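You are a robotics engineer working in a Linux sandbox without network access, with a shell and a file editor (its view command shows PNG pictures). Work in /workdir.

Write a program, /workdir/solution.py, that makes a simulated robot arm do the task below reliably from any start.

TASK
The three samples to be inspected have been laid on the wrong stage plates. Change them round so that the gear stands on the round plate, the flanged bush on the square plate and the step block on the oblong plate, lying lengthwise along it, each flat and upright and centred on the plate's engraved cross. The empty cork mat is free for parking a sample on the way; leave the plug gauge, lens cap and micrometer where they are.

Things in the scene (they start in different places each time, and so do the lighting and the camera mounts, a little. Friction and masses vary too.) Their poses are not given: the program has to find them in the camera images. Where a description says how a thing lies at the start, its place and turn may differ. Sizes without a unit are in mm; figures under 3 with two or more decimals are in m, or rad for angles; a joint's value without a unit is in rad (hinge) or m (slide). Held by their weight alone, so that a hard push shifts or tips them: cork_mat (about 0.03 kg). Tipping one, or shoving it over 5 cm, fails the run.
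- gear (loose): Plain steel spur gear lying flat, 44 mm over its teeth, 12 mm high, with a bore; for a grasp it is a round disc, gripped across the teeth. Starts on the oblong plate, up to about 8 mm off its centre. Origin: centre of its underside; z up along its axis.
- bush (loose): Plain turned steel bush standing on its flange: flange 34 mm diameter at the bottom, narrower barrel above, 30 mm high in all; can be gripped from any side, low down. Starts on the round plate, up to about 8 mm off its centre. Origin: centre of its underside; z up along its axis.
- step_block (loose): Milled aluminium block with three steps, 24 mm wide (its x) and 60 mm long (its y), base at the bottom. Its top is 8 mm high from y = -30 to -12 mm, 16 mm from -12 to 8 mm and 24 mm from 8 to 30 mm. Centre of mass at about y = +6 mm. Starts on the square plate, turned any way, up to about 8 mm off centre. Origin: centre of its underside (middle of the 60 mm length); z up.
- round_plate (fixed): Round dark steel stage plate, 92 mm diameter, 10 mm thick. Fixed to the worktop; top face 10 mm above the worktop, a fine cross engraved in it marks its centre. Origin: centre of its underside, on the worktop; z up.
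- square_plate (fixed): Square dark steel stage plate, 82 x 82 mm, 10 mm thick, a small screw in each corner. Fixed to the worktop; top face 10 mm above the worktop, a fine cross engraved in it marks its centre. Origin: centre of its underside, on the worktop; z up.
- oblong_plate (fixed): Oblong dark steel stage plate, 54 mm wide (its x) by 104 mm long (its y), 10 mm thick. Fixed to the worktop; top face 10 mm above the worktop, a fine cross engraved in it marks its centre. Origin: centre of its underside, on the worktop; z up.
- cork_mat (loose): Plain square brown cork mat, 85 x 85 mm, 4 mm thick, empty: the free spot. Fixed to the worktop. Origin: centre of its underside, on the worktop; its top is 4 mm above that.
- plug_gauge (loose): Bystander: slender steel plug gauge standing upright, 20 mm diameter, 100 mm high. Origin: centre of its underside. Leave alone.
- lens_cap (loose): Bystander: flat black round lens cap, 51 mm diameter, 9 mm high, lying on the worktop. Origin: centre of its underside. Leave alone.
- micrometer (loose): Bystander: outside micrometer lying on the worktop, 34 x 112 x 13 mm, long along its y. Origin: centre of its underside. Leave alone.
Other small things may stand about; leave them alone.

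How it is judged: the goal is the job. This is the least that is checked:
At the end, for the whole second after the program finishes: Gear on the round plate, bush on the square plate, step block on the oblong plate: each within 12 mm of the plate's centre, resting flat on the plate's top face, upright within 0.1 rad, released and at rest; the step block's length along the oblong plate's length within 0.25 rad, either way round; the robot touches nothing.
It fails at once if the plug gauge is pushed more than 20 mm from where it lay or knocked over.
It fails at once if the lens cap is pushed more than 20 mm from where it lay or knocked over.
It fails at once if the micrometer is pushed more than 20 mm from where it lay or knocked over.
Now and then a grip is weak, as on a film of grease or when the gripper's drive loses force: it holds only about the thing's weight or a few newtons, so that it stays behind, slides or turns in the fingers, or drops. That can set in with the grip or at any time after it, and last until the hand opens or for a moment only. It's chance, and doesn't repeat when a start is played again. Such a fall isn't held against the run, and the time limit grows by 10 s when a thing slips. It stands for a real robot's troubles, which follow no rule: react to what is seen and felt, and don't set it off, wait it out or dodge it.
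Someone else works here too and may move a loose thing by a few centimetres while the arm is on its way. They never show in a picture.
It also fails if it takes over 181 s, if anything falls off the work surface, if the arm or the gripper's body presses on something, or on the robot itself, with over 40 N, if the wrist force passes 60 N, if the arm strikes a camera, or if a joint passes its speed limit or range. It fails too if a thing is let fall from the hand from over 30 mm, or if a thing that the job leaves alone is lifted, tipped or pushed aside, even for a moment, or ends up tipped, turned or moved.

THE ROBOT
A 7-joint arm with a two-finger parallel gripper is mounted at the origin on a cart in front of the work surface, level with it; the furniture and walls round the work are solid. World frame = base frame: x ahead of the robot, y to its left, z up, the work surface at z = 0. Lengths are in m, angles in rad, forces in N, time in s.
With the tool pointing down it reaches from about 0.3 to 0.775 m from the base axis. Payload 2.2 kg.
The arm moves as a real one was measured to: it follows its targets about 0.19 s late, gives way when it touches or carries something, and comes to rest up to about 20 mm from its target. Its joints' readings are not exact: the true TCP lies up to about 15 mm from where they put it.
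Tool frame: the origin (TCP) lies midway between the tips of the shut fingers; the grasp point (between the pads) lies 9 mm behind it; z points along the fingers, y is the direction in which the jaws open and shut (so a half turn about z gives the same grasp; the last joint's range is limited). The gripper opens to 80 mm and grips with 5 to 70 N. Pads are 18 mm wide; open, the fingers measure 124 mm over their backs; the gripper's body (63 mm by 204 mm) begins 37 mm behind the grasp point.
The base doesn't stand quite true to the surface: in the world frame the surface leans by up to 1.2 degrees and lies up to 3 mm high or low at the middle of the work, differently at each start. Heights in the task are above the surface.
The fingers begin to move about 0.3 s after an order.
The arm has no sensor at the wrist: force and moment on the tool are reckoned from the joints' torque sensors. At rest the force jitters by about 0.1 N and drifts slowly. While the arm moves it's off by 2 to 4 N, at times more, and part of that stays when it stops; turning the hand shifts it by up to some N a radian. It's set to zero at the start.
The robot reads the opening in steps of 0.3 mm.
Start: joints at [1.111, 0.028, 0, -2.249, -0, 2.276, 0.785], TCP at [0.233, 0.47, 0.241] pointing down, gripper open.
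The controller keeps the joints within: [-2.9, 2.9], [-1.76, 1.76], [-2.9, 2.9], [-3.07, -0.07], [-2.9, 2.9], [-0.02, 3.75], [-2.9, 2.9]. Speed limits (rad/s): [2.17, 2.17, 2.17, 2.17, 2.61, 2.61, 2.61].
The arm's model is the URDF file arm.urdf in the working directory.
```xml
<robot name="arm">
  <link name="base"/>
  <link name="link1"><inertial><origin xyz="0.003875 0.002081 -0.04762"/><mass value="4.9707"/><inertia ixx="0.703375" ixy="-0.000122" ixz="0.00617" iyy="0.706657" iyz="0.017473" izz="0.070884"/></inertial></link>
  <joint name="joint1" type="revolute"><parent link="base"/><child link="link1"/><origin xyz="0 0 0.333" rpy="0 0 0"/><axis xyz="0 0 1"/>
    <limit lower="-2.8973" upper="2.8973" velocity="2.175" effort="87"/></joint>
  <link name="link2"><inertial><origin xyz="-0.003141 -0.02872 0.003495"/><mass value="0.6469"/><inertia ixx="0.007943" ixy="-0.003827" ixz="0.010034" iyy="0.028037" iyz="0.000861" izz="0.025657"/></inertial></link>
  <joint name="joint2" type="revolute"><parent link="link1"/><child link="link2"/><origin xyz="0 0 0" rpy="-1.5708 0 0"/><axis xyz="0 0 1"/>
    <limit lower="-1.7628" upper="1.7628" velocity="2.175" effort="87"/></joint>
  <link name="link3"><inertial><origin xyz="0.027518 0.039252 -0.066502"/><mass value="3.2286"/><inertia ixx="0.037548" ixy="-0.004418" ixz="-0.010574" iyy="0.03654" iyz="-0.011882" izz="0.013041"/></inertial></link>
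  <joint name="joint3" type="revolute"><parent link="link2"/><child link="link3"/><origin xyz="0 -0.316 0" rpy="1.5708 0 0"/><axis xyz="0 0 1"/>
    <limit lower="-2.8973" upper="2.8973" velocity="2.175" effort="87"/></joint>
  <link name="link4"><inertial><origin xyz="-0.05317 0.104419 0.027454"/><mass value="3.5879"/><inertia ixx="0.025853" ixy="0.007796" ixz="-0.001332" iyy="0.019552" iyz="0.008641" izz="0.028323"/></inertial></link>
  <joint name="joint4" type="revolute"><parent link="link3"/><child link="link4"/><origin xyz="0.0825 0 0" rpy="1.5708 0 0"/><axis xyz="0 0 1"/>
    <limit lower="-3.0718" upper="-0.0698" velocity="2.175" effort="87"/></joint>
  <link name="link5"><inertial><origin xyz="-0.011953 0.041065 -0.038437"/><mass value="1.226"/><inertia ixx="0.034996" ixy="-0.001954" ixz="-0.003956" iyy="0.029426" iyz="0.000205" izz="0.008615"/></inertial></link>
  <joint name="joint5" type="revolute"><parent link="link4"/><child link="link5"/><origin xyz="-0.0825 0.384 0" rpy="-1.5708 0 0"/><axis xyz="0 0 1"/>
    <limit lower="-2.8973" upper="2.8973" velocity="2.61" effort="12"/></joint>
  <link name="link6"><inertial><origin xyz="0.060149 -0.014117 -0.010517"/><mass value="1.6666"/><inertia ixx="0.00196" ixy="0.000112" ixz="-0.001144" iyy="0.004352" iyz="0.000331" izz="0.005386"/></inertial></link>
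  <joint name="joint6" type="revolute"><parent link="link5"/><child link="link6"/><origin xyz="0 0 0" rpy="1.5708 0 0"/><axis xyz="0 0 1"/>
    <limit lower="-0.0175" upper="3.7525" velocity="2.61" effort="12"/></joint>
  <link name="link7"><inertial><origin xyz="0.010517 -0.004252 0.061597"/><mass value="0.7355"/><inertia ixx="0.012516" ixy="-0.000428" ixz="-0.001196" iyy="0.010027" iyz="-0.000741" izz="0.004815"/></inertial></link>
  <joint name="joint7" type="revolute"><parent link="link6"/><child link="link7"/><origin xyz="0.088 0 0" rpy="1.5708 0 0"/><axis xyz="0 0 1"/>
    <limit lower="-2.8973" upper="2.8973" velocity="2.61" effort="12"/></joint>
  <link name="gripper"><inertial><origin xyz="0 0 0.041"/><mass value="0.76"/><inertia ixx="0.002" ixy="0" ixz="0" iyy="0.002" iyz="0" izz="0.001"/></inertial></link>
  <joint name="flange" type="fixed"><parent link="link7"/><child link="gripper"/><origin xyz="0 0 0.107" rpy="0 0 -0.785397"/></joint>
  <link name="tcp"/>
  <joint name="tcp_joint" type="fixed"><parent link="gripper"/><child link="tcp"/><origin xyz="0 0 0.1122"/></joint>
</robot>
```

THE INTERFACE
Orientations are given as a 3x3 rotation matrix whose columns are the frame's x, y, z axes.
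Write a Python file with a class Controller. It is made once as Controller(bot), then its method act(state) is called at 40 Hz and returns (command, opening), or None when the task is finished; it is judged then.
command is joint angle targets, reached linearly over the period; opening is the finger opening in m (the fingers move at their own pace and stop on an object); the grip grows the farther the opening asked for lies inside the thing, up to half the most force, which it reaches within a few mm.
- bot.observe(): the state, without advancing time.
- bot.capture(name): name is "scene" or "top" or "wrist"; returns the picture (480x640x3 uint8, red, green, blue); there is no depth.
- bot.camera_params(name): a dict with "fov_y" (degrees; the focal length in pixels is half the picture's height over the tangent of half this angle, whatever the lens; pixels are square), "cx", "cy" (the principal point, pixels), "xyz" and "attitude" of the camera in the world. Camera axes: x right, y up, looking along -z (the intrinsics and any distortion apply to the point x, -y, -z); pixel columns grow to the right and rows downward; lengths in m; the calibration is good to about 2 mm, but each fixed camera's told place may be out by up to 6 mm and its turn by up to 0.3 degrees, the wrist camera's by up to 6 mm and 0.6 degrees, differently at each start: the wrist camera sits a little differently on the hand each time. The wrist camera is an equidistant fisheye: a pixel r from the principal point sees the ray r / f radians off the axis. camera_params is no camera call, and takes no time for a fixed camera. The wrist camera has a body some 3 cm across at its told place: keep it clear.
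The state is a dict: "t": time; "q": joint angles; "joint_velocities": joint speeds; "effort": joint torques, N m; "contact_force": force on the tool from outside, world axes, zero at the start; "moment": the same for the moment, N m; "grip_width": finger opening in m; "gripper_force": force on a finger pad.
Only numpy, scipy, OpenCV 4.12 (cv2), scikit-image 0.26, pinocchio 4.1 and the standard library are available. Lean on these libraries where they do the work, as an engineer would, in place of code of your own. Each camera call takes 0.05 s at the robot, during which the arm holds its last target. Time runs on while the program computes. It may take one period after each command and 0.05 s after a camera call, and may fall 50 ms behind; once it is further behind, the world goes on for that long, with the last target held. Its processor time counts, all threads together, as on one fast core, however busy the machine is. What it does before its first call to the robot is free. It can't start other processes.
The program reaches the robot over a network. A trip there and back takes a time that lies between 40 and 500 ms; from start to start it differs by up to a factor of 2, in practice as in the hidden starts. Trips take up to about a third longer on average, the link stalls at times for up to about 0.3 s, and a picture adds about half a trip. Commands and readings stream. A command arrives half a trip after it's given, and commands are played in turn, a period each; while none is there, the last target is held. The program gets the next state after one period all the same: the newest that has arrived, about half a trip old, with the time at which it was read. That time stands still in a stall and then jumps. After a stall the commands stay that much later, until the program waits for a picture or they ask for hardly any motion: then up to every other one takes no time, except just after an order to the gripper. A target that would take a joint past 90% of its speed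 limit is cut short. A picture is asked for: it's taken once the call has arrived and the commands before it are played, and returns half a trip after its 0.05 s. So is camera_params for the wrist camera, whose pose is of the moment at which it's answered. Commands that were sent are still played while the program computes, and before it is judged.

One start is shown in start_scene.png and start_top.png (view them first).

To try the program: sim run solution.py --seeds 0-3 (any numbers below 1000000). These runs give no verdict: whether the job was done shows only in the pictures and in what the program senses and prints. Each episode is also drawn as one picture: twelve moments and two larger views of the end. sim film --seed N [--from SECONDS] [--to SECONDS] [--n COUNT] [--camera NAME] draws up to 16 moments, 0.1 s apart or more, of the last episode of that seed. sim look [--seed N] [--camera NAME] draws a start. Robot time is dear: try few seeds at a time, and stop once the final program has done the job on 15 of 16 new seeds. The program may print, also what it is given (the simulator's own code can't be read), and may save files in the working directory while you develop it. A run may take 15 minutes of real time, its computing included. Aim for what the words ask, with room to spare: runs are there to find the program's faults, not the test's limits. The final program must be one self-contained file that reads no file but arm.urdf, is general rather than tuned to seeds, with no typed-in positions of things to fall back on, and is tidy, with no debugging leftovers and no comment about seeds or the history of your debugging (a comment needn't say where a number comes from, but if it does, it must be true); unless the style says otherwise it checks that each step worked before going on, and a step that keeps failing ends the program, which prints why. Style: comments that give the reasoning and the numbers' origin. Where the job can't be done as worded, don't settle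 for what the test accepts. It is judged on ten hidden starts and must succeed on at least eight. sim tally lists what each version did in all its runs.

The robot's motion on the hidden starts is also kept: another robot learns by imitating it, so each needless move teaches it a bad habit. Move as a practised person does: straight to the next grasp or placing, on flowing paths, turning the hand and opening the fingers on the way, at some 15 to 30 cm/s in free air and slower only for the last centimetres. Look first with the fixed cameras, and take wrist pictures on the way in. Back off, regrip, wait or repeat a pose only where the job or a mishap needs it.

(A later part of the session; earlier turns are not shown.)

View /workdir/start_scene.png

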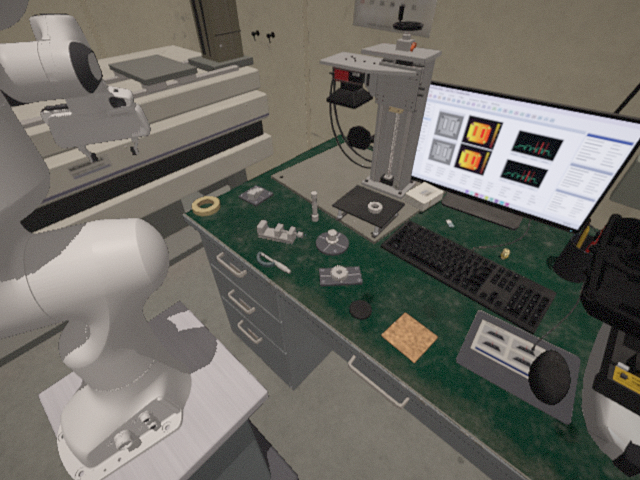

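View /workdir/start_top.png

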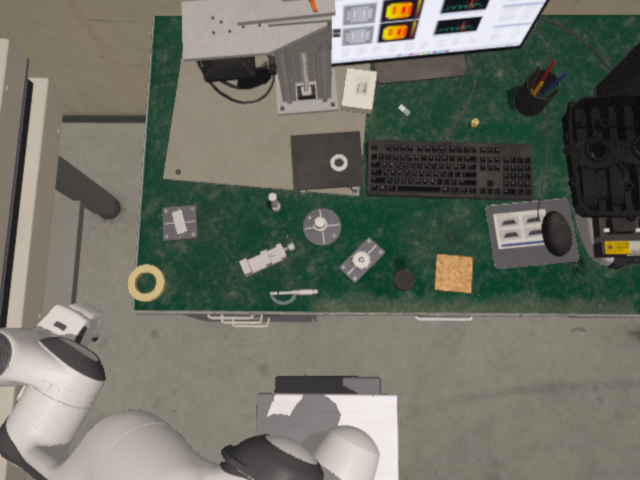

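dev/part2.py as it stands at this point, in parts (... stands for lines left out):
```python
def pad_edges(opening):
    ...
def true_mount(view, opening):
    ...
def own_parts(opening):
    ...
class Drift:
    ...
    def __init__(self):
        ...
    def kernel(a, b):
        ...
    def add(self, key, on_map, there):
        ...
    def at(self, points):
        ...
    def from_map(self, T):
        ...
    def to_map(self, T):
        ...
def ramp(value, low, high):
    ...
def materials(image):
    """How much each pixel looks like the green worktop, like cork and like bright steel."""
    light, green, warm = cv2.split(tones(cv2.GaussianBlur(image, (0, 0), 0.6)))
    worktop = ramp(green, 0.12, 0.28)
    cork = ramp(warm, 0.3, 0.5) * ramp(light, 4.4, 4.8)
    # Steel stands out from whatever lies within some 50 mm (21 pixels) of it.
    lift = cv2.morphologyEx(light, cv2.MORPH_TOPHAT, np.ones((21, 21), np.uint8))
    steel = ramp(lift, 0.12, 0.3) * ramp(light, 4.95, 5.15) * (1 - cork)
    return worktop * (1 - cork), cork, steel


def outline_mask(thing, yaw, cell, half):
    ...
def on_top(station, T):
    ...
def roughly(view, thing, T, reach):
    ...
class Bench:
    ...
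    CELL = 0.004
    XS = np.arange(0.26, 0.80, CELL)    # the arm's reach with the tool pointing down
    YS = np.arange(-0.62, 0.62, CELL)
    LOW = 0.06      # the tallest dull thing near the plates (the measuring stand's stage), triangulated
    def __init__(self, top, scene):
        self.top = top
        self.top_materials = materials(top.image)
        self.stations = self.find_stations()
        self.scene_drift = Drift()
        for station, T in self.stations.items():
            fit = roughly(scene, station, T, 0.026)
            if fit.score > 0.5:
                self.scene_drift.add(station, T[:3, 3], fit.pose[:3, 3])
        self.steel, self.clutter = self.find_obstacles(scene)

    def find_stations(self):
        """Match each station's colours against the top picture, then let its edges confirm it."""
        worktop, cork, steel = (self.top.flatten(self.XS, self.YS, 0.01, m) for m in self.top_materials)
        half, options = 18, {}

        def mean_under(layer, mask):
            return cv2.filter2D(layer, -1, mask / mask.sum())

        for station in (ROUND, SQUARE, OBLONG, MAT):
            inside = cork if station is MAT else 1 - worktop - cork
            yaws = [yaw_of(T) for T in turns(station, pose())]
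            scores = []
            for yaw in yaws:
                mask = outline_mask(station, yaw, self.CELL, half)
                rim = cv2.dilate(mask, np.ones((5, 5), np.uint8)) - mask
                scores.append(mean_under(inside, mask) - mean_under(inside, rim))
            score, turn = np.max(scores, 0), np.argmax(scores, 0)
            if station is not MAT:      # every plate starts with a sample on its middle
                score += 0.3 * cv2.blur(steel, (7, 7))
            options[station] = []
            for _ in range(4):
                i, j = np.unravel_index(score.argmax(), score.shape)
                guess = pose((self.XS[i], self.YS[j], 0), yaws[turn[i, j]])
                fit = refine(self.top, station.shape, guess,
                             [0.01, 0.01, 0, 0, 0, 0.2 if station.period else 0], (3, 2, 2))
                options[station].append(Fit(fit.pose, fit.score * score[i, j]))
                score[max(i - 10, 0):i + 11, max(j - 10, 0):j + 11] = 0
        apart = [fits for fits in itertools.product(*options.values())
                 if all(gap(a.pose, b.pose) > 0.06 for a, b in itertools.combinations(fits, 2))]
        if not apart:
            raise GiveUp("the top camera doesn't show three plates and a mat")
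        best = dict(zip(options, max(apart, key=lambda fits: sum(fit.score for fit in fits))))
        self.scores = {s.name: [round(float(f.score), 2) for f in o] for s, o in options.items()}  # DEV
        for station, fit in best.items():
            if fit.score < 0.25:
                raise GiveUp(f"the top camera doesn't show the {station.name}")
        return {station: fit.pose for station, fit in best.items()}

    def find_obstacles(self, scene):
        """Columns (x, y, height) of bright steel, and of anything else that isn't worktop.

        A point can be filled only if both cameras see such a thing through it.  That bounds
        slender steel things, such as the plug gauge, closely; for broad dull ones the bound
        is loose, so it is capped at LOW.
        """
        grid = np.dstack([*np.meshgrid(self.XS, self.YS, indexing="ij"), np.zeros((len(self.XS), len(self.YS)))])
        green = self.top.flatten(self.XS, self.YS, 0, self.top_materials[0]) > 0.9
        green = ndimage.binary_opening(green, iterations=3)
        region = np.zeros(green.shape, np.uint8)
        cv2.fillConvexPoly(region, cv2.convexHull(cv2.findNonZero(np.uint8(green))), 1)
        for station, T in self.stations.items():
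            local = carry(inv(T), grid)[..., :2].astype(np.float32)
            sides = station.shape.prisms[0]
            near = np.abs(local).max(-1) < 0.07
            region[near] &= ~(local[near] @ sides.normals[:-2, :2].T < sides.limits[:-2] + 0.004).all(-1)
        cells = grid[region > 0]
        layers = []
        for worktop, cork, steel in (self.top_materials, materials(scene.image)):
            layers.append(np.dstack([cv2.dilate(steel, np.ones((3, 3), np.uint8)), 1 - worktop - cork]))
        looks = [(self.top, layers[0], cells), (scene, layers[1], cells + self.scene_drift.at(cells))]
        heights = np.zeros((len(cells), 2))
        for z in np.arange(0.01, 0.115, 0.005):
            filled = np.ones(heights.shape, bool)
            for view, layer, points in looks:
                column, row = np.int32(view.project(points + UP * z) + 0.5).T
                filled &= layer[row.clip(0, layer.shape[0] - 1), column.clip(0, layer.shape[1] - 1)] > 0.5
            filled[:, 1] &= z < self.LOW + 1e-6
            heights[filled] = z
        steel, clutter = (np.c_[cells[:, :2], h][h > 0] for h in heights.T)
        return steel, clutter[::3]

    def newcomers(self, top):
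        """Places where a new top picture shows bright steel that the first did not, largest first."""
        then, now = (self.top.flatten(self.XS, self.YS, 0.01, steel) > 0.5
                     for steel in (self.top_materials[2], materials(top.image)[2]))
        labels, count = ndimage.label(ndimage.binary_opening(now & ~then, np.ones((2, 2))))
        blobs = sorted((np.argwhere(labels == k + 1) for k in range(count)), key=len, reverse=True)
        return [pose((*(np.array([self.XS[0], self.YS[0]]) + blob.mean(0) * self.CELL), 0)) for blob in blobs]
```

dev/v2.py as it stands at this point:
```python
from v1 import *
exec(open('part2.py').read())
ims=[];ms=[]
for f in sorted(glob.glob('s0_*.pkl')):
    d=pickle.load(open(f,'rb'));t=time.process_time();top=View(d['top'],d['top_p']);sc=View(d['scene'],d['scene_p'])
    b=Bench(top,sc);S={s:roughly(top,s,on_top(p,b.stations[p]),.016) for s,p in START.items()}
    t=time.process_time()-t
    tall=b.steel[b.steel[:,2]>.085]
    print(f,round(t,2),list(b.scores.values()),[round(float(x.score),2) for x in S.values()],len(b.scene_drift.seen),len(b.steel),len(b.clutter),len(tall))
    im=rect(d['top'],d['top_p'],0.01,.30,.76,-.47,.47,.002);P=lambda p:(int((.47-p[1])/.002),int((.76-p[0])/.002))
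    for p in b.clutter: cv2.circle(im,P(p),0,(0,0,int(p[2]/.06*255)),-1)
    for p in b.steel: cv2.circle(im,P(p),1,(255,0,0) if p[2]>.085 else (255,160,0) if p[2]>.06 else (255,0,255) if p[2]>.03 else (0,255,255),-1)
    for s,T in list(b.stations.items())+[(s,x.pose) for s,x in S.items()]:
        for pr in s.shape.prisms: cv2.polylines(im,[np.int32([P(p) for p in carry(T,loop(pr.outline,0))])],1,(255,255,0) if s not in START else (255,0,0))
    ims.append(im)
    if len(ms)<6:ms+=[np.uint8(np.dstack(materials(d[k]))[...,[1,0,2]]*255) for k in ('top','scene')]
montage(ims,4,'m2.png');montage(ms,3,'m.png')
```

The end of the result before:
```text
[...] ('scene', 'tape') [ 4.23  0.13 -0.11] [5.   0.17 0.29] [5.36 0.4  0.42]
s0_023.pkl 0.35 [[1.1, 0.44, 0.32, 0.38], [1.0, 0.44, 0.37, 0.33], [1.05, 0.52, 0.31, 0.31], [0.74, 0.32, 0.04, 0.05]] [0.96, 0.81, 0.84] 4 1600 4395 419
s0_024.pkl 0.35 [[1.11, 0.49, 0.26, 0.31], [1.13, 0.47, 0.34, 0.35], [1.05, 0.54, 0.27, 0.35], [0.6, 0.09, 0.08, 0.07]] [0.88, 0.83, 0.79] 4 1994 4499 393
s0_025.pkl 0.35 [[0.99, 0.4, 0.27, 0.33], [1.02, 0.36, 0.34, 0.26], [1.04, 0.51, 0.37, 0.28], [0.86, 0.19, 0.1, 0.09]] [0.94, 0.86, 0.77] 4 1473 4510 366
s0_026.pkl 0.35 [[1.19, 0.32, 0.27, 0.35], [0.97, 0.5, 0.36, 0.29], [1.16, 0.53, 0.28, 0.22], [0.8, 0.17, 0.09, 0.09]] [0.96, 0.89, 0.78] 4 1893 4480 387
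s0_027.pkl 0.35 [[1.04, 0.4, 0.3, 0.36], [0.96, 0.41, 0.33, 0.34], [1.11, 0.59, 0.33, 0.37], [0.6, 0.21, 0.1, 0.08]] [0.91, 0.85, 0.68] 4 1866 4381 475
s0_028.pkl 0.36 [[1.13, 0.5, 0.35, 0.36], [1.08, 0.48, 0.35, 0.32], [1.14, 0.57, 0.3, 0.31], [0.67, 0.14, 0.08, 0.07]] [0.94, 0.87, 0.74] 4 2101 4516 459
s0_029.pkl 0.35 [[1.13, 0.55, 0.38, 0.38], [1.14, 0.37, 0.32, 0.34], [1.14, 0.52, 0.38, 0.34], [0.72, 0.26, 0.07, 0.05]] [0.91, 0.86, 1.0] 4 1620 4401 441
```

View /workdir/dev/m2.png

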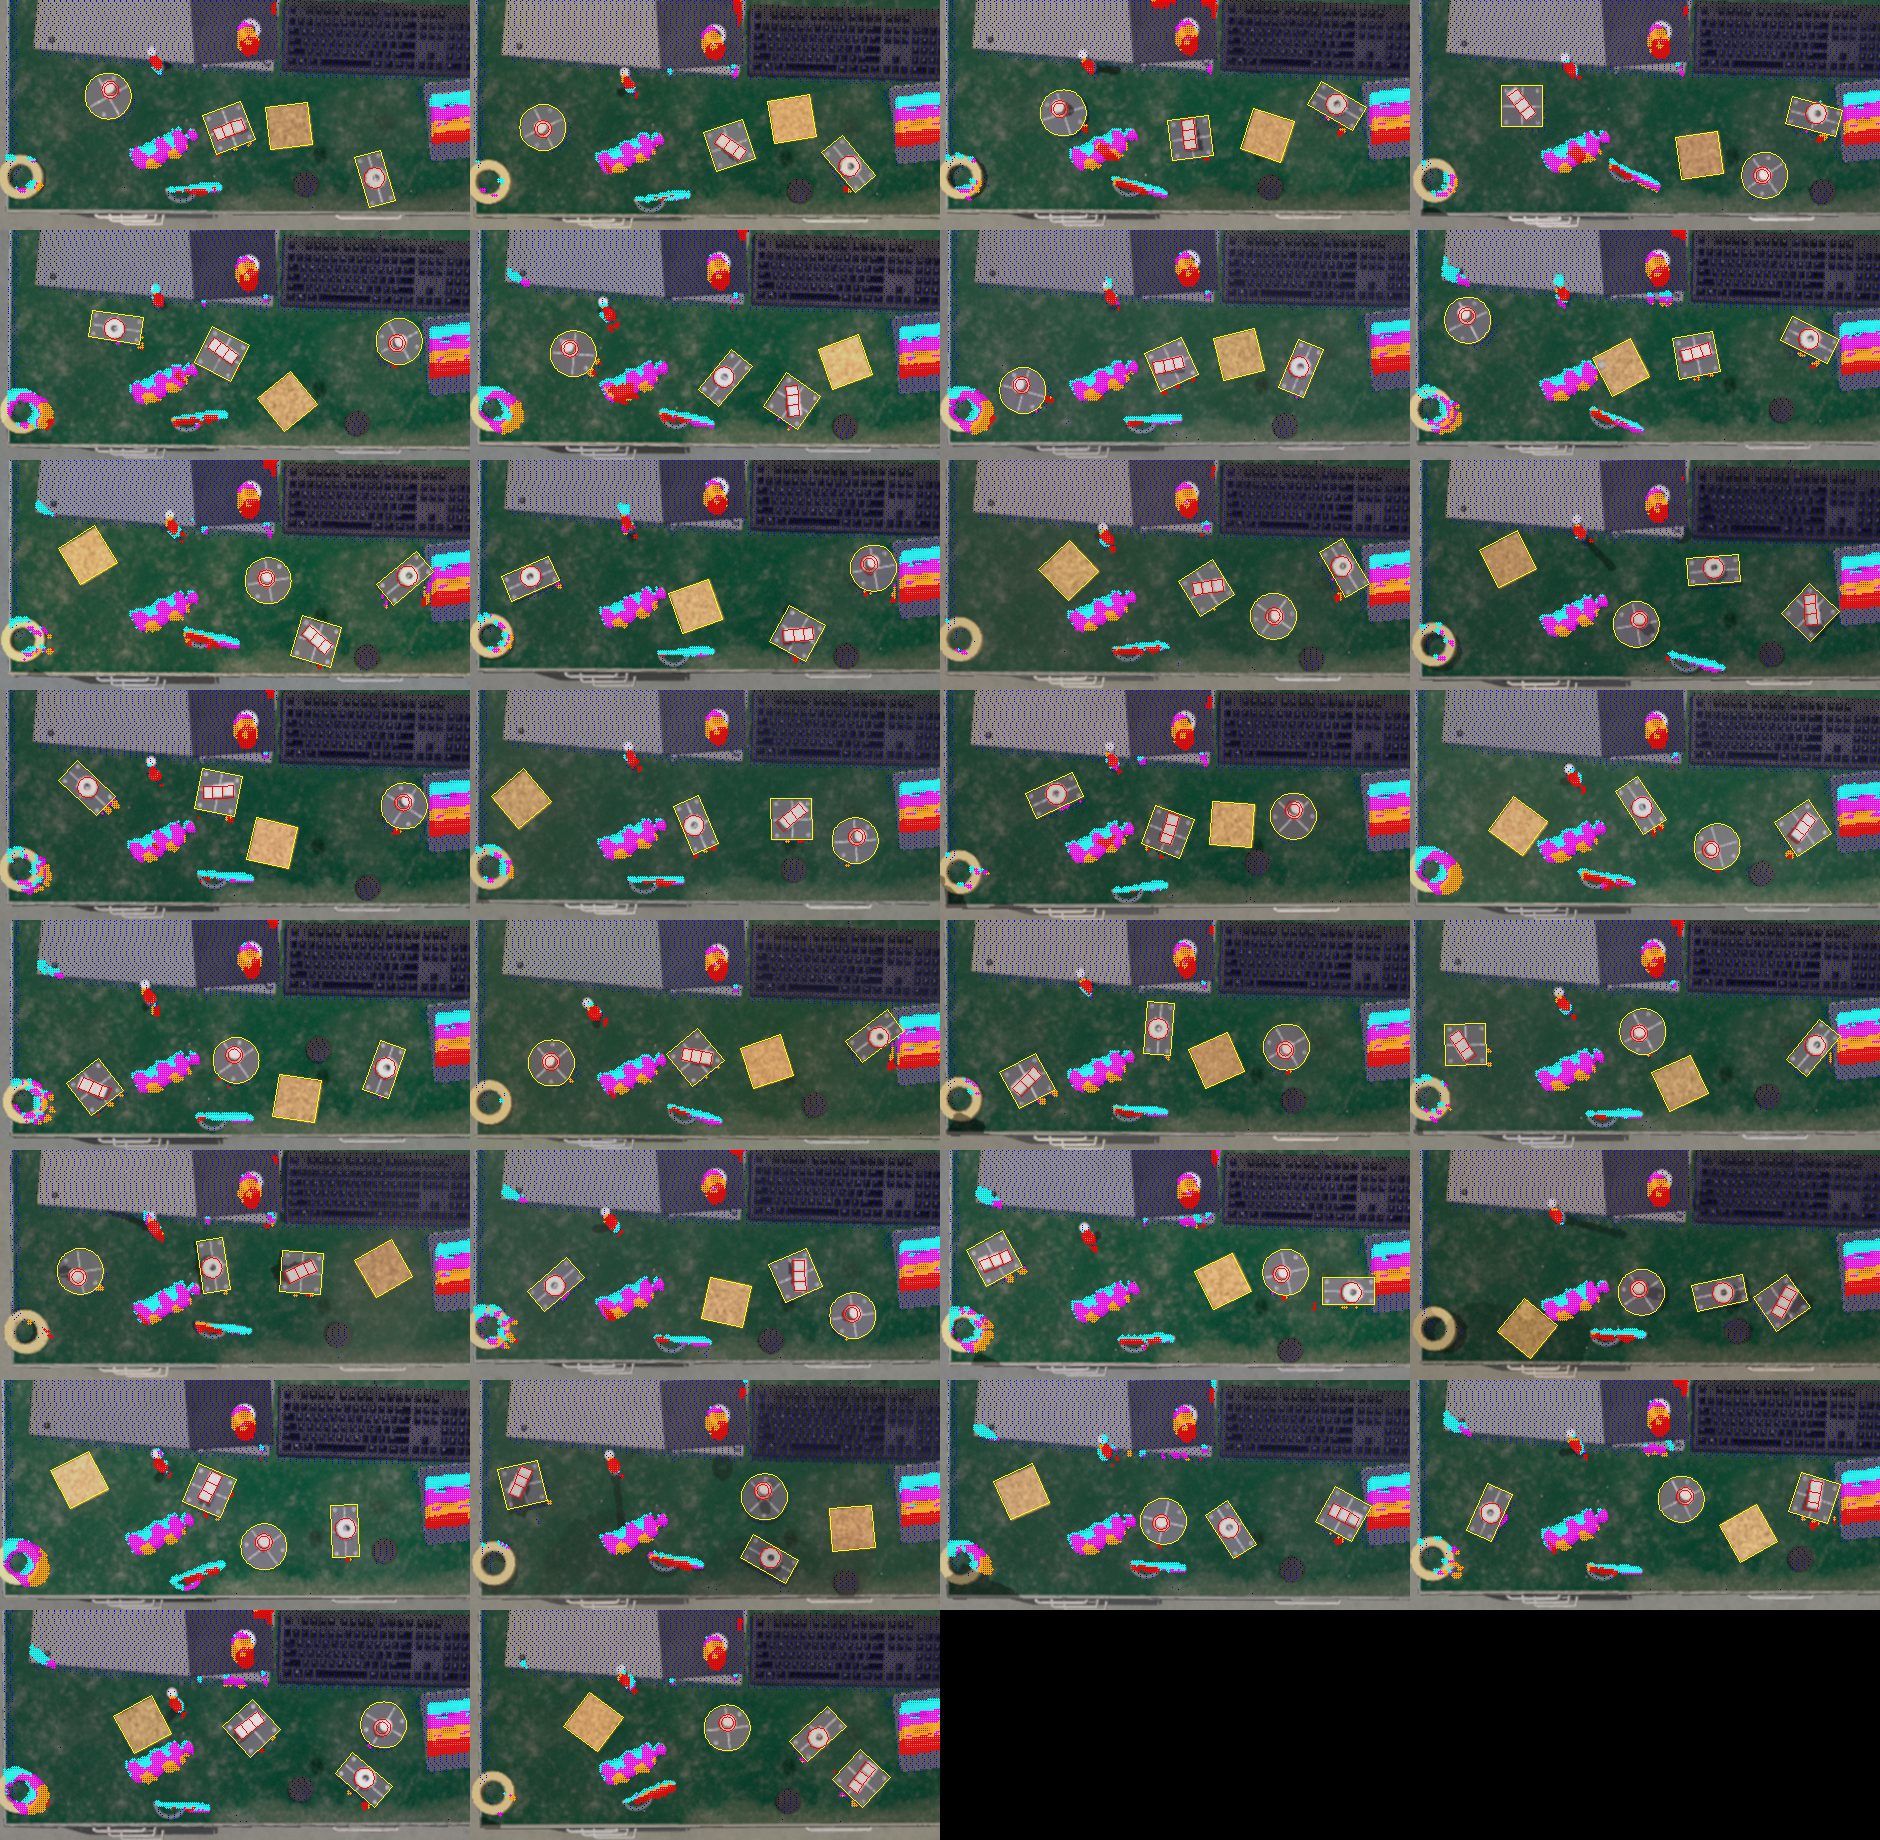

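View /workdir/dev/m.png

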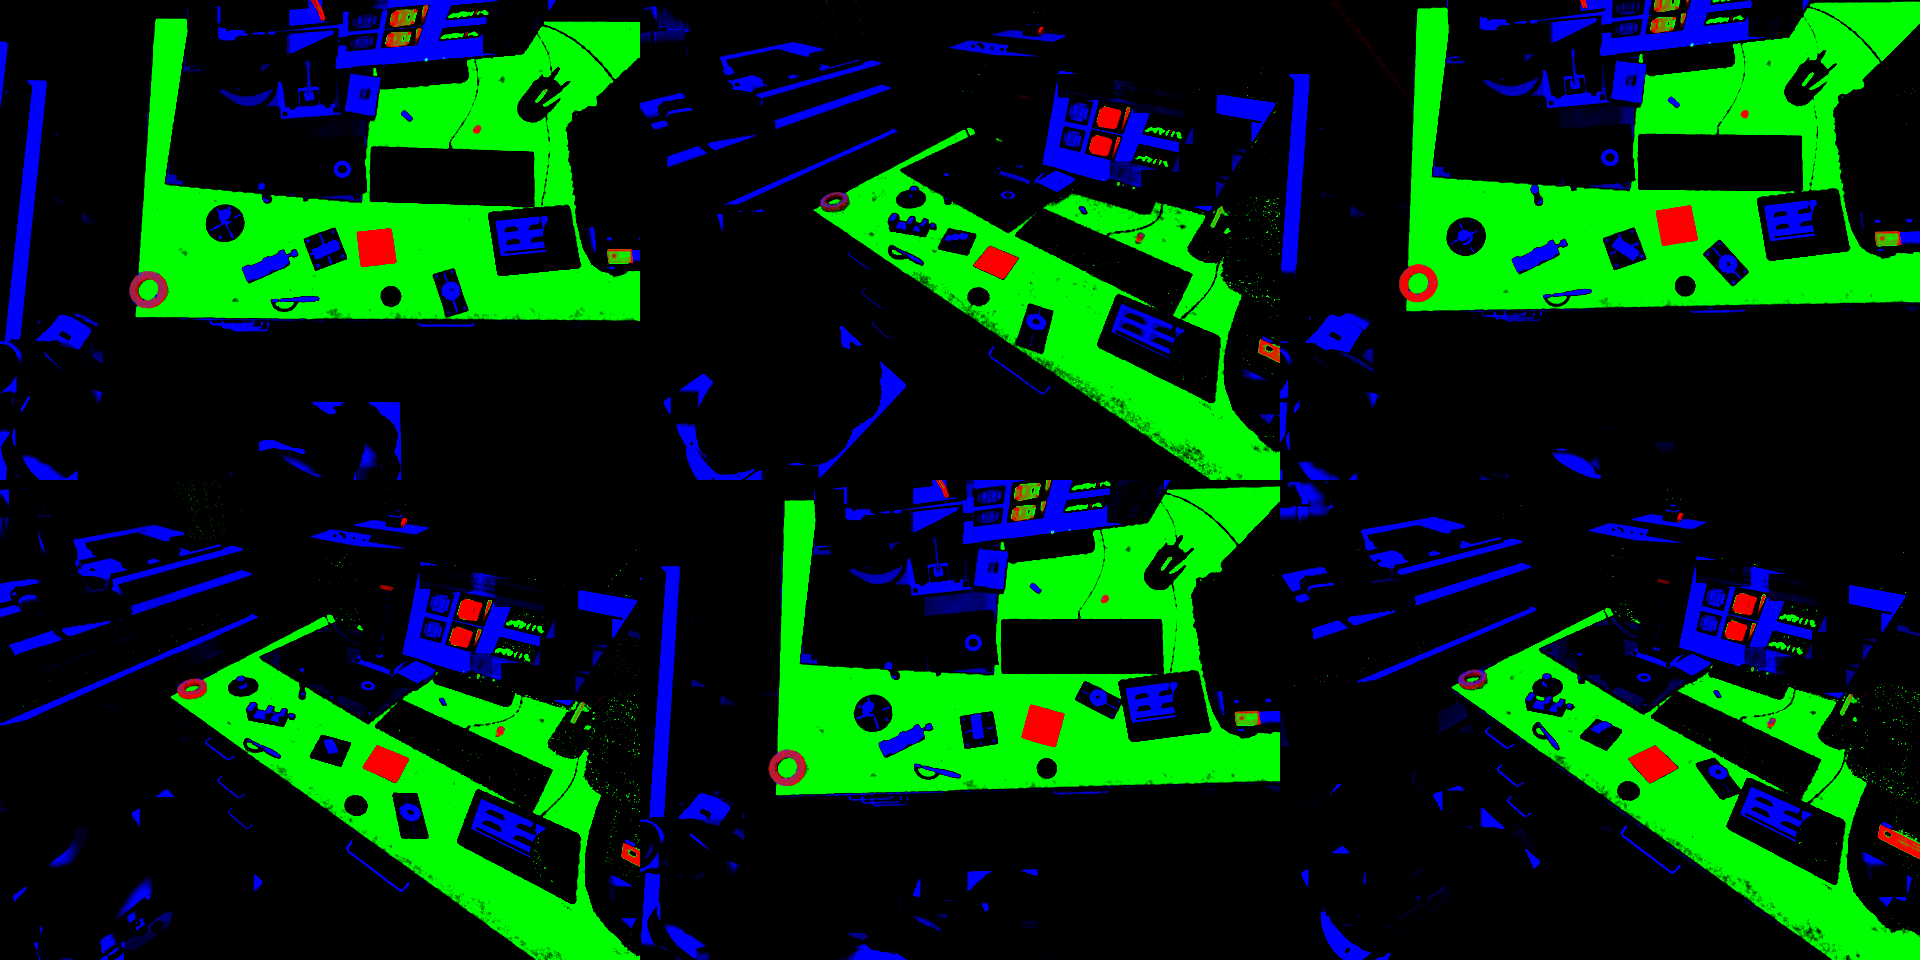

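```bash
cd /workdir/dev; python - <<'E'
s=open('part2.py').read()
a=s.index("    def find_obstacles");b=s.index("    def newcomers")
s=s[:a]+'''    def open_worktop(self):
        """Which cells lie on the worktop but outside the stations, and which lie on the mat."""
        green = self.top.flatten(self.XS, self.YS, 0, self.top_materials[0]) > 0.9
        green = ndimage.binary_opening(green, iterations=3)
        region = np.zeros(green.shape, np.uint8)
        cv2.fillConvexPoly(region, cv2.convexHull(cv2.findNonZero(np.uint8(green))), 1)
        covered = {station: np.zeros_like(region) for station in self.stations}
        for station, T in self.stations.items():
            corners = carry(T, loop(station.shape.prisms[0].outline, 0)) - self.GRID[0, 0]
            cv2.fillConvexPoly(covered[station], np.int32(np.round(corners[:, 1::-1] / self.CELL)), 1)
        return region > ndimage.binary_dilation(sum(covered.values()), iterations=2), covered[MAT] > 0

    def pair(self, cells, z, top_layer, scene_layer):
        """What the two cameras see through these cells at height z."""
        views = ((self.top, top_layer, cells), (self.scene, scene_layer, cells + self.scene_drift.at(cells)))
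        return [view.sample(view.project(points + UP * np.reshape(z, (-1, 1, 1))), layer)
                for view, layer, points in views]

    def find_clutter(self, region):
        """Columns (x, y, height) wherever neither camera sees the worktop through a point.

        That bound is loose for broad things, so it stops at the height of the low furniture.
        """
        cells = self.GRID[::2, ::2][region[::2, ::2]]
        zs = np.arange(0.01, self.LOW + 0.001, 0.01)
        top, scene = self.pair(cells, zs, self.top_materials[0], self.scene_materials[0])
        heights = (((top < 0.5) & (scene < 0.5)) * zs[:, None]).max(0)
        return np.c_[cells[:, :2], heights][heights > 0]

    def find_steel(self, region):
        """Columns for each bright steel thing, up to the height at which the two pictures agree."""
        bright = self.top.flatten(self.XS, self.YS, 0, self.top_materials[2]) > 0.5
        labels, count = ndimage.label(ndimage.binary_opening(bright & region, np.ones((2, 2))))
        zs, columns = np.arange(0, 0.095, 0.005), [np.zeros((0, 3))]
        for k in range(1, count + 1):
            blob = labels == k
            if blob.sum() < 12:
                continue
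            around = ndimage.binary_dilation(blob, iterations=3)
            rays = (self.GRID[around] - self.top.eye) / self.top.eye[2]
            points = self.GRID[around] - rays * zs[:, None, None]
            there = points + self.scene_drift.at(self.GRID[around].mean(0))
            seen = self.scene.sample(self.scene.project(there), self.scene_materials[2])
            inside = blob[around]
            best = (seen[:, inside].mean(1) - seen[:, ~inside].mean(1)).argmax()
            columns.append(points[best, inside][::2] + UP * 0.01)   # its top may be above the match
        return np.vstack(columns)

    def find_gauge(self, region):
        """The plug gauge: a bright 20 mm spot 100 mm up in both pictures, with a shaft below it."""
        cells = self.GRID[region]
        spots = []
        for view, points in ((self.top, self.GRID), (self.scene, self.GRID + self.scene_drift.at(self.GRID))):
            light = tones(view.sample(view.project(points + UP * 0.1)))[..., 0]
            spot = cv2.GaussianBlur(light, (0, 0), 1.2) - cv2.GaussianBlur(light, (0, 0), 3.5)
            spots.append(np.clip(spot, 0, 0.2) * ramp(light, 4.9, 5.15))
        score = np.sqrt(spots[0] * cv2.dilate(spots[1], np.ones((3, 3), np.uint8)))[region]
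        likely = np.argsort(-score)[:300]
        top, scene = self.pair(cells[likely], np.arange(0.01, 0.1, 0.01),
                               self.top_materials[0], self.scene_materials[0])
        foot = self.pair(cells[likely], 0.015, *(cv2.dilate(m[2], np.ones((3, 3), np.uint8))
                                                 for m in (self.top_materials, self.scene_materials)))
        score = score[likely] * (1 - np.maximum(top, scene).mean(0)) ** 2 * (1 + foot[0][0])
        best = cells[likely[score.argmax()]]
        far = np.linalg.norm(cells[likely] - best, axis=1) > 0.03  # DEV
        self.gauge_scores = (score.max(), score[far].max(initial=0))  # DEV
        if score.max() < 0.02:
            raise GiveUp("the cameras don't show the plug gauge, so the hand can't keep clear of it")
        return best + np.c_[circle(0.024, 12), np.full(12, 0.104)]

'''+s[b:]
s=s.replace('''        self.top = top
        self.top_materials = materials(top.image)
''','''        self.top, self.scene = top, scene
        self.top_materials, self.scene_materials = materials(top.image), materials(scene.image)
''').replace('''        self.steel, self.clutter = self.find_obstacles(scene)
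''','''        region, mat = self.open_worktop()
        self.steel = np.vstack([self.find_steel(region | mat), self.find_gauge(region)])
        self.clutter = self.find_clutter(region)
''').replace('''    LOW = ''','''    GRID = np.dstack([*np.meshgrid(XS, YS, indexing="ij"), np.zeros((len(XS), len(YS)))])
    LOW = ''')
s=s.replace('''
        def mean_under(layer, mask):
            return cv2.filter2D(layer, -1, mask / mask.sum())

''','').replace("mean_under(inside, mask) - mean_under(inside, rim)","cv2.filter2D(inside, -1, mask / mask.sum() - rim / rim.sum())").replace("fit.score * score[i, j]","(0.3 + 0.7 * fit.score) * score[i, j]").replace("if fit.score < 0.25","if fit.score < 0.35").replace("ramp(warm, 0.3, 0.5)","ramp(warm, 0.33, 0.48)")
open('part2.py','w').write(s)
s=open('v2.py').read().replace("len(tall))","np.round(b.gauge_scores,3))").replace("list(b.scores.values())","[x[:2] for x in b.scores.values()]")
open('v2.py','w').write(s)
E
OMP_NUM_THREADS=1 python v2.py
```

View /workdir/dev/m2.png

```text
s0_000.pkl 0.24 [[1.07, 0.59], [1.18, 0.57], [1.11, 0.66], [0.7, 0.24]] [0.9, 0.88, 0.85] 4 452 3314 [0.382 0.374]
s0_001.pkl 0.22 [[1.17, 0.55], [1.14, 0.64], [1.14, 0.68], [0.65, 0.38]] [0.94, 0.85, 0.84] 4 464 3391 [0.4   0.393]
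s0_002.pkl 0.22 [[1.01, 0.59], [1.17, 0.51], [1.05, 0.64], [0.67, 0.27]] [0.92, 0.82, 0.84] 4 457 3291 [0.4 0.4]
s0_003.pkl 0.22 [[1.18, 0.58], [1.08, 0.74], [0.67, 0.85], [0.67, 0.22]] [0.82, 0.89, 0.99] 4 445 3339 [0.4   0.392]
s0_004.pkl 0.22 [[1.12, 0.67], [1.1, 0.63], [1.15, 0.56], [0.72, 0.14]] [0.9, 0.9, 0.82] 4 470 3369 [0.4 0.4]
s0_005.pkl 0.22 [[1.07, 0.6], [1.15, 0.52], [1.2, 0.68], [0.83, 0.16]] [0.94, 0.89, 0.84] 4 465 3372 [0.4 0.4]
s0_006.pkl 0.23 [[1.06, 0.58], [1.15, 0.55], [1.12, 0.61], [0.72, 0.14]] [0.88, 0.86, 0.74] 4 470 3342 [0.4   0.391]
s0_007.pkl 0.23 [[0.99, 0.6], [1.08, 0.48], [0.99, 0.66], [0.67, 0.2]] [0.92, 0.85, 0.82] 4 434 3316 [0.4 0.2]
s0_008.pkl 0.24 [[1.15, 0.65], [1.14, 0.61], [0.91, 0.66], [0.77, 0.24]] [0.92, 0.91, 0.8] 4 437 3331 [0.4   0.358]
s0_009.pkl 0.23 [[0.58, 0.83], [1.2, 0.47], [1.1, 0.64], [0.68, 0.27]] [0.94, 0.86, 0.87] 4 406 3284 [0.4   0.348]
s0_010.pkl 0.24 [[1.14, 0.61], [1.15, 0.6], [0.99, 0.6], [0.81, 0.3]] [0.9, 0.96, 0.84] 4 437 3315 [0.39  0.344]
s0_011.pkl 0.24 [[1.06, 0.6], [1.04, 0.51], [1.05, 0.66], [0.82, 0.27]] [0.92, 0.82, 0.76] 4 409 3476 [0.4   0.386]
s0_012.pkl 0.25 [[0.6, 0.91], [1.12, 0.44], [1.17, 0.63], [0.63, 0.2]] [0.81, 0.82, 0.8] 4 413 3360 [0.4   0.399]
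s0_013.pkl 0.23 [[1.08, 0.58], [1.12, 0.49], [1.15, 0.66], [0.79, 0.2]] [0.95, 0.91, 0.79] 4 415 3319 [0.4   0.378]
s0_014.pkl 0.24 [[1.08, 0.62], [1.16, 0.56], [1.09, 0.62], [0.66, 0.34]] [0.86, 0.87, 0.82] 4 426 3446 [0.4   0.387]
s0_015.pkl 0.23 [[1.1, 0.56], [1.13, 0.56], [1.16, 0.61], [0.8, 0.09]] [0.94, 0.88, 0.85] 4 467 3348 [0.4 0.4]
s0_016.pkl 0.24 [[1.08, 0.68], [1.19, 0.57], [1.1, 0.68], [0.67, 0.21]] [0.9, 0.88, 0.82] 4 415 3327 [0.4   0.398]
s0_017.pkl 0.24 [[1.09, 0.64], [1.12, 0.53], [0.63, 0.78], [0.77, 0.34]] [0.91, 0.85, 0.81] 4 398 3375 [0.4   0.388]
s0_018.pkl 0.23 [[1.17, 0.64], [1.13, 0.56], [1.17, 0.69], [0.71, 0.3]] [0.85, 0.82, 0.79] 4 423 3357 [0.4   0.386]
s0_019.pkl 0.24 [[1.16, 0.56], [1.07, 0.61], [0.94, 0.63], [0.75, 0.24]] [0.79, 0.95, 0.76] 4 428 3380 [0.4 0.4]
s0_020.pkl 0.23 [[1.09, 0.58], [1.17, 0.56], [1.1, 0.68], [0.78, 0.25]] [0.94, 0.81, 0.72] 4 470 3365 [0.4   0.366]
s0_021.pkl 0.23 [[1.1, 0.58], [1.06, 0.52], [1.13, 0.64], [0.64, 0.17]] [0.92, 0.87, 0.87] 4 414 3302 [0.4   0.372]
s0_022.pkl 0.24 [[1.13, 0.62], [1.15, 0.59], [0.68, 0.87], [0.66, 0.21]] [0.83, 0.88, 0.88] 4 448 3296 [0.4   0.383]
s0_023.pkl 0.24 [[1.1, 0.59], [1.02, 0.59], [1.05, 0.65], [0.78, 0.38]] [0.96, 0.81, 0.84] 4 389 3330 [0.4  0.39]
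s0_024.pkl 0.23 [[1.11, 0.64], [1.14, 0.62], [1.06, 0.66], [0.68, 0.12]] [0.88, 0.83, 0.79] 4 476 3402 [0.395 0.395]
s0_025.pkl 0.23 [[0.99, 0.54], [1.02, 0.51], [1.05, 0.64], [0.86, 0.26]] [0.94, 0.86, 0.77] 4 413 3409 [0.398 0.306]
s0_026.pkl 0.24 [[1.19, 0.5], [0.99, 0.65], [1.16, 0.65], [0.83, 0.19]] [0.96, 0.89, 0.78] 4 472 3439 [0.4 0.4]
s0_027.pkl 0.24 [[1.04, 0.55], [0.97, 0.56], [1.11, 0.69], [0.68, 0.26]] [0.91, 0.85, 0.68] 4 438 3347 [0.4   0.394]
s0_028.pkl 0.23 [[1.13, 0.64], [1.09, 0.63], [1.15, 0.68], [0.73, 0.15]] [0.94, 0.87, 0.74] 4 494 3444 [0.4 0.4]
s0_029.pkl 0.22 [[1.13, 0.68], [1.14, 0.55], [1.14, 0.64], [0.78, 0.35]] [0.91, 0.86, 1.0] 4 437 3357 [0.4   0.364]
```

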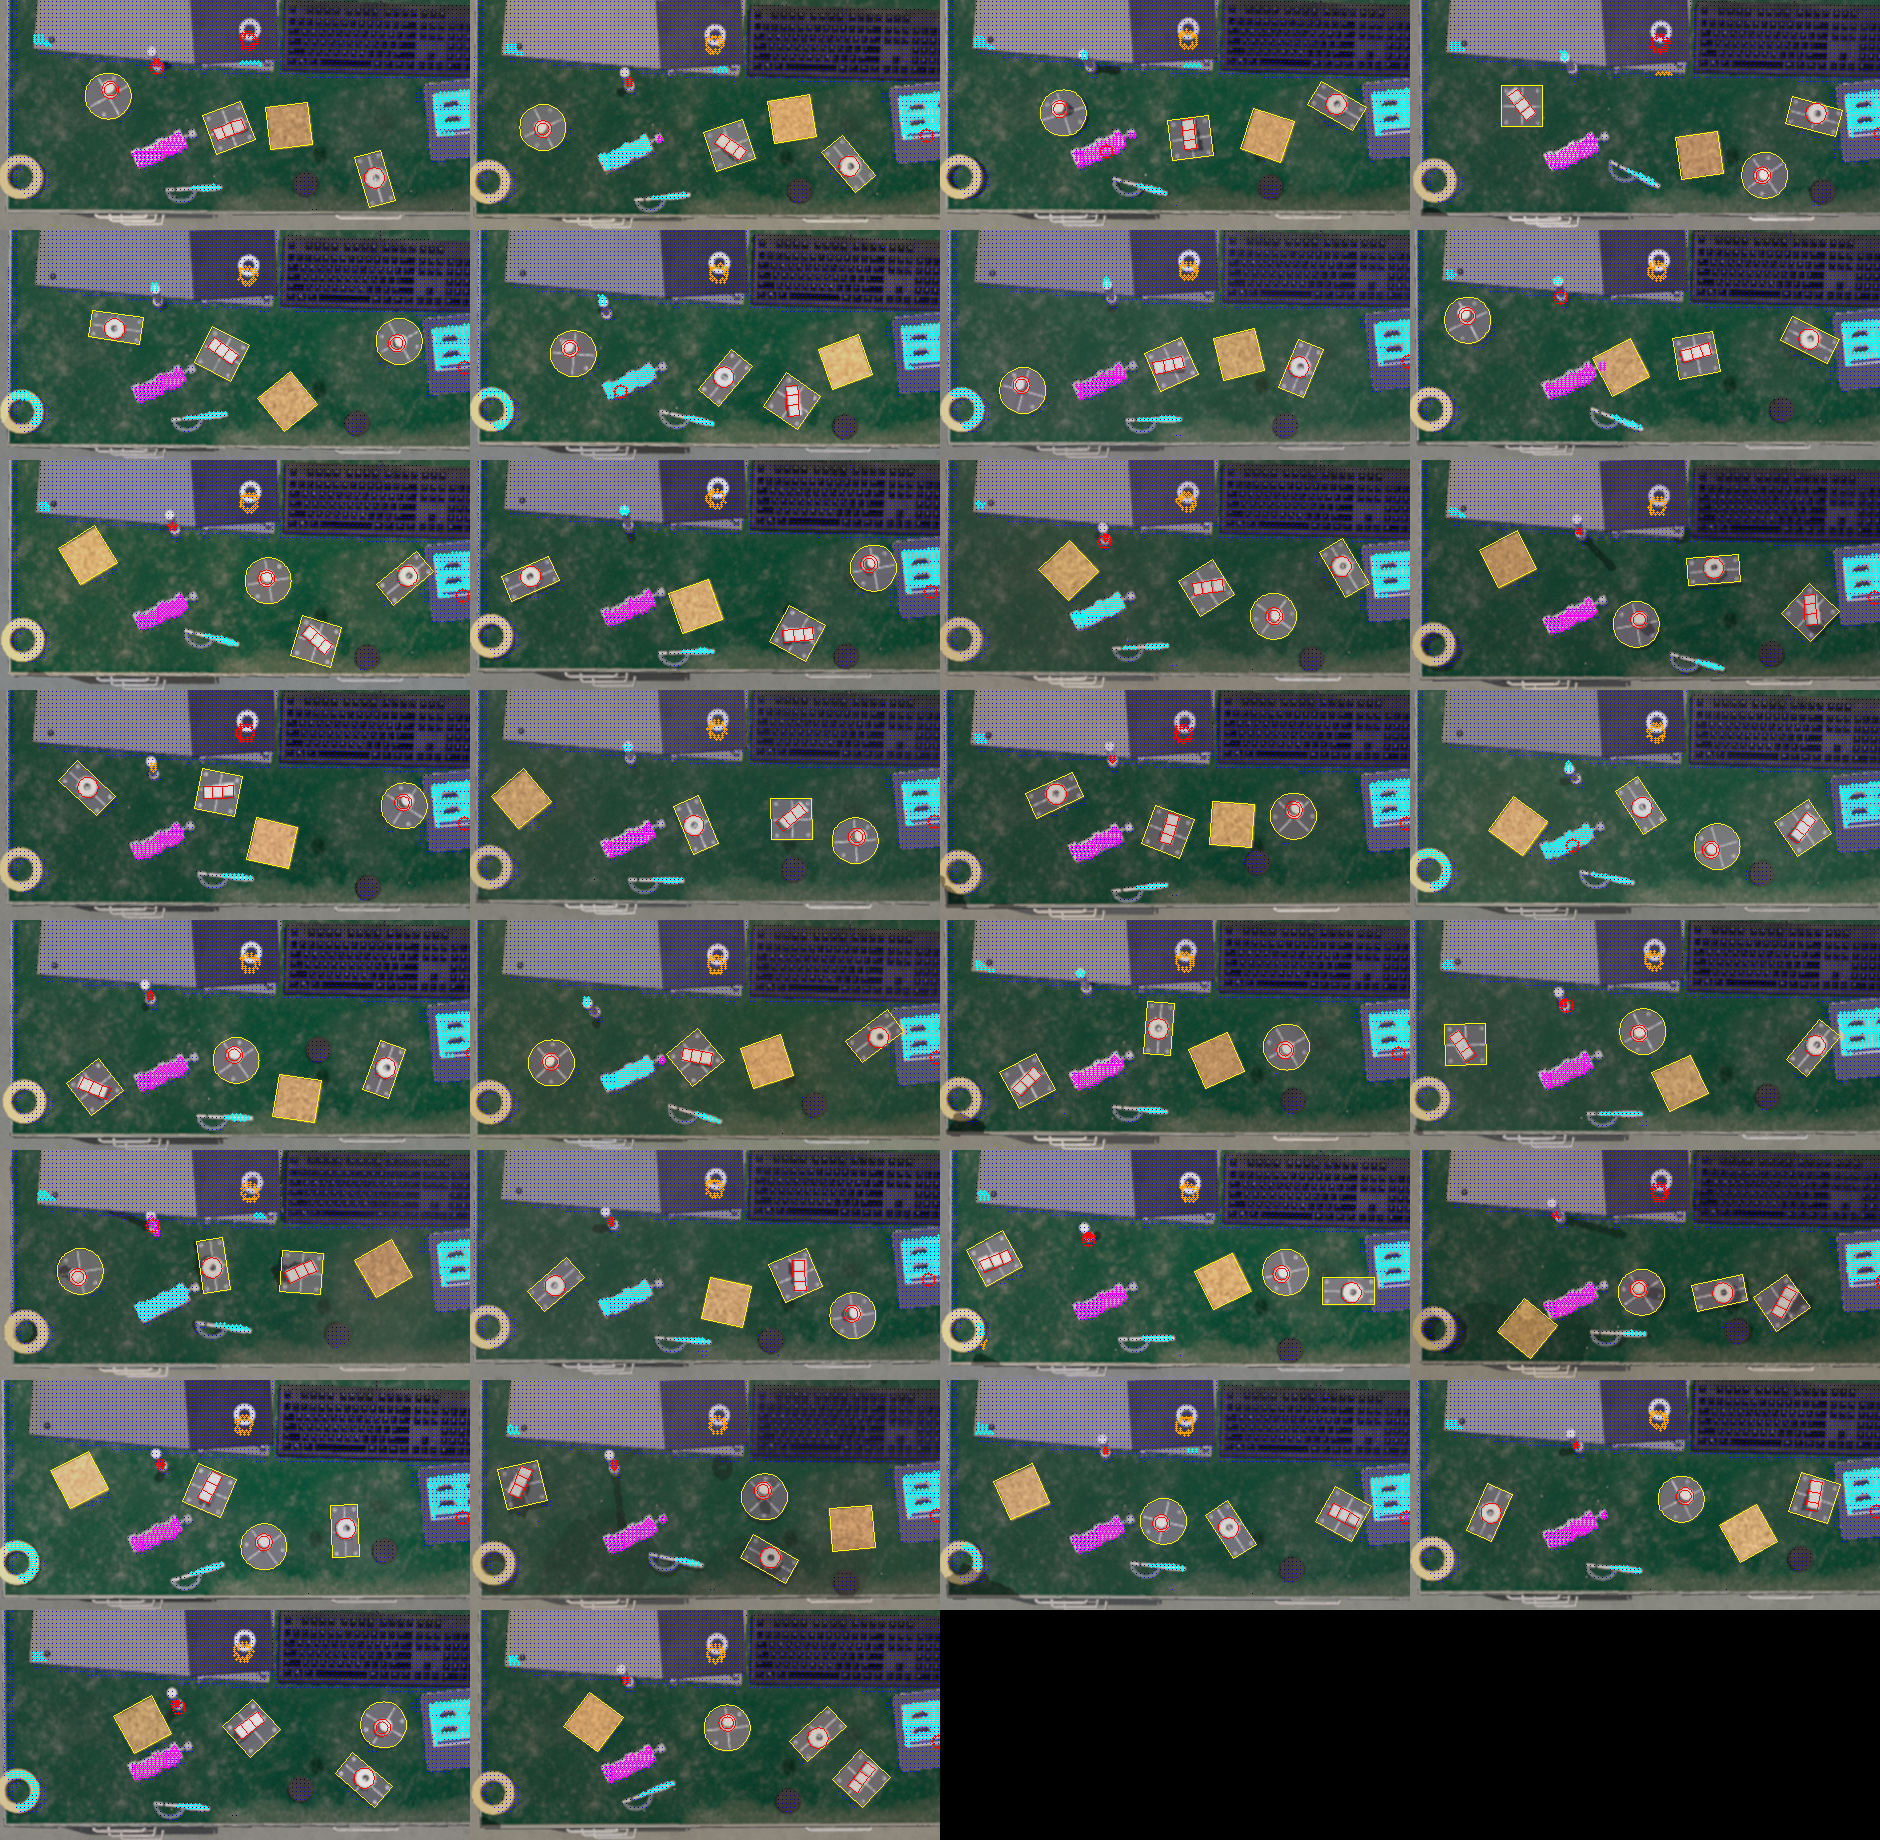

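```bash
cd /workdir/dev; python - <<'E'
s=open('part2.py').read()
a=s.index("    def find_gauge");b=s.index("    def newcomers")
s=s[:a]+'''    def find_gauge(self, region):
        """The plug gauge: a lone bright spot 100 mm up in both pictures, its foot on bare worktop."""
        ring = np.zeros((11, 11), np.uint8)
        ring[tuple(np.int32(np.round(circle(10, 16).T + 5)))] = 1      # 20 mm out from the axis
        score = region.astype(np.float32)
        for view, layers, points in ((self.top, self.top_materials, self.GRID),
                                     (self.scene, self.scene_materials, self.GRID + self.scene_drift.at(self.GRID))):
            light = cv2.blur(tones(view.sample(view.project(points + UP * 0.1)))[..., 0], (3, 3))
            # The shaft may be as bright as the top, so a quarter of the ring is left out.
            spot = ramp(light - ndimage.percentile_filter(light, 75, footprint=ring), 0, 0.25)
            worktop = view.sample(view.project(points + UP * 0.01), layers[0])
            foot = cv2.blur(1 - worktop, (3, 3)) * ramp(cv2.filter2D(worktop, -1, ring / ring.sum()), 0, 0.5)
            both = spot * ramp(light, 4.9, 5.15) * foot
            score *= both if view is self.top else cv2.dilate(both, np.ones((3, 3), np.uint8))
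        score = cv2.GaussianBlur(score, (0, 0), 0.7)
        best = self.GRID[np.unravel_index(score.argmax(), score.shape)]
        self.gauge_scores = (score.max(), score[np.linalg.norm(self.GRID - best, axis=2) > 0.03].max(), *best[:2])  # DEV
        if score.max() < 0.03:
            raise GiveUp("the cameras don't show the plug gauge, so the hand can't keep clear of it")
        return best + np.c_[circle(0.024, 12), np.full(12, 0.104)]

'''+s[b:]
s=s.replace("blob.sum() < 12","blob.sum() < 8").replace("UP * 0.01)   # its","UP * 0.012)   # its")
open('part2.py','w').write(s)
E
OMP_NUM_THREADS=1 python v2.py | sed 's/\[\[.*\]\]//'
```

```text
s0_000.pkl 0.27  [0.9, 0.88, 0.85] 4 457 3314 [0.721 0.204 0.632 0.156]
s0_001.pkl 0.26  [0.94, 0.85, 0.84] 4 476 3391 [0.85  0.045 0.592 0.152]
s0_002.pkl 0.26  [0.92, 0.82, 0.84] 4 467 3291 [0.869 0.112 0.628 0.172]
s0_003.pkl 0.26  [0.82, 0.89, 0.99] 4 460 3339 [0.872 0.012 0.62  0.148]
s0_004.pkl 0.26  [0.9, 0.9, 0.82] 4 480 3369 [0.919 0.153 0.62  0.152]
s0_005.pkl 0.26  [0.94, 0.89, 0.84] 4 478 3372 [0.832 0.187 0.592 0.192]
s0_006.pkl 0.26  [0.88, 0.86, 0.74] 4 480 3342 [0.907 0.046 0.624 0.128]
s0_007.pkl 0.26  [0.92, 0.85, 0.82] 4 442 3316 [0.817 0.047 0.632 0.164]
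s0_008.pkl 0.26  [0.92, 0.91, 0.8] 4 455 3331 [0.741 0.385 0.624 0.124]
s0_009.pkl 0.26  [0.94, 0.86, 0.87] 4 411 3284 [0.726 0.013 0.632 0.156]
s0_010.pkl 0.26  [0.9, 0.96, 0.84] 4 451 3315 [0.776 0.031 0.604 0.136]
s0_011.pkl 0.26  [0.92, 0.82, 0.76] 4 414 3476 [0.771 0.073 0.616 0.128]
s0_012.pkl 0.25  [0.81, 0.82, 0.8] 4 418 3360 [0.913 0.05  0.592 0.16 ]
s0_013.pkl 0.25  [0.95, 0.91, 0.79] 4 428 3319 [0.851 0.18  0.624 0.144]
s0_014.pkl 0.25  [0.86, 0.87, 0.82] 4 443 3446 [0.884 0.001 0.62  0.124]
s0_015.pkl 0.26  [0.94, 0.88, 0.85] 4 472 3348 [0.922 0.182 0.58  0.14 ]
s0_016.pkl 0.25  [0.9, 0.88, 0.82] 4 420 3327 [0.85  0.017 0.604 0.168]
s0_017.pkl 0.25  [0.91, 0.85, 0.81] 4 398 3375 [0.917 0.055 0.572 0.22 ]
s0_018.pkl 0.25  [0.85, 0.82, 0.79] 4 433 3357 [0.847 0.018 0.624 0.176]
s0_019.pkl 0.26  [0.79, 0.95, 0.76] 4 447 3380 [0.939 0.007 0.588 0.16 ]
s0_020.pkl 0.26  [0.94, 0.81, 0.72] 4 480 3365 [0.915 0.005 0.604 0.16 ]
s0_021.pkl 0.25  [0.92, 0.87, 0.87] 4 418 3302 [0.831 0.051 0.616 0.188]
s0_022.pkl 0.25  [0.83, 0.88, 0.88] 4 467 3296 [0.919 0.137 0.584 0.172]
s0_023.pkl 0.26  [0.96, 0.81, 0.84] 4 394 3330 [0.809 0.104 0.628 0.176]
s0_024.pkl 0.25  [0.88, 0.83, 0.79] 4 482 3402 [0.947 0.151 0.588 0.148]
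s0_025.pkl 0.25  [0.94, 0.86, 0.77] 4 413 3409 [0.906 0.408 0.584 0.18 ]
s0_026.pkl 0.25  [0.96, 0.89, 0.78] 4 487 3439 [0.879 0.057 0.616 0.136]
s0_027.pkl 0.25  [0.91, 0.85, 0.68] 4 447 3347 [0.825 0.047 0.628 0.136]
s0_028.pkl 0.25  [0.94, 0.87, 0.74] 4 509 3444 [0.902 0.02  0.568 0.116]
s0_029.pkl 0.25  [0.91, 0.86, 1.0] 4 442 3357 [0.766 0.187 0.616 0.156]
```

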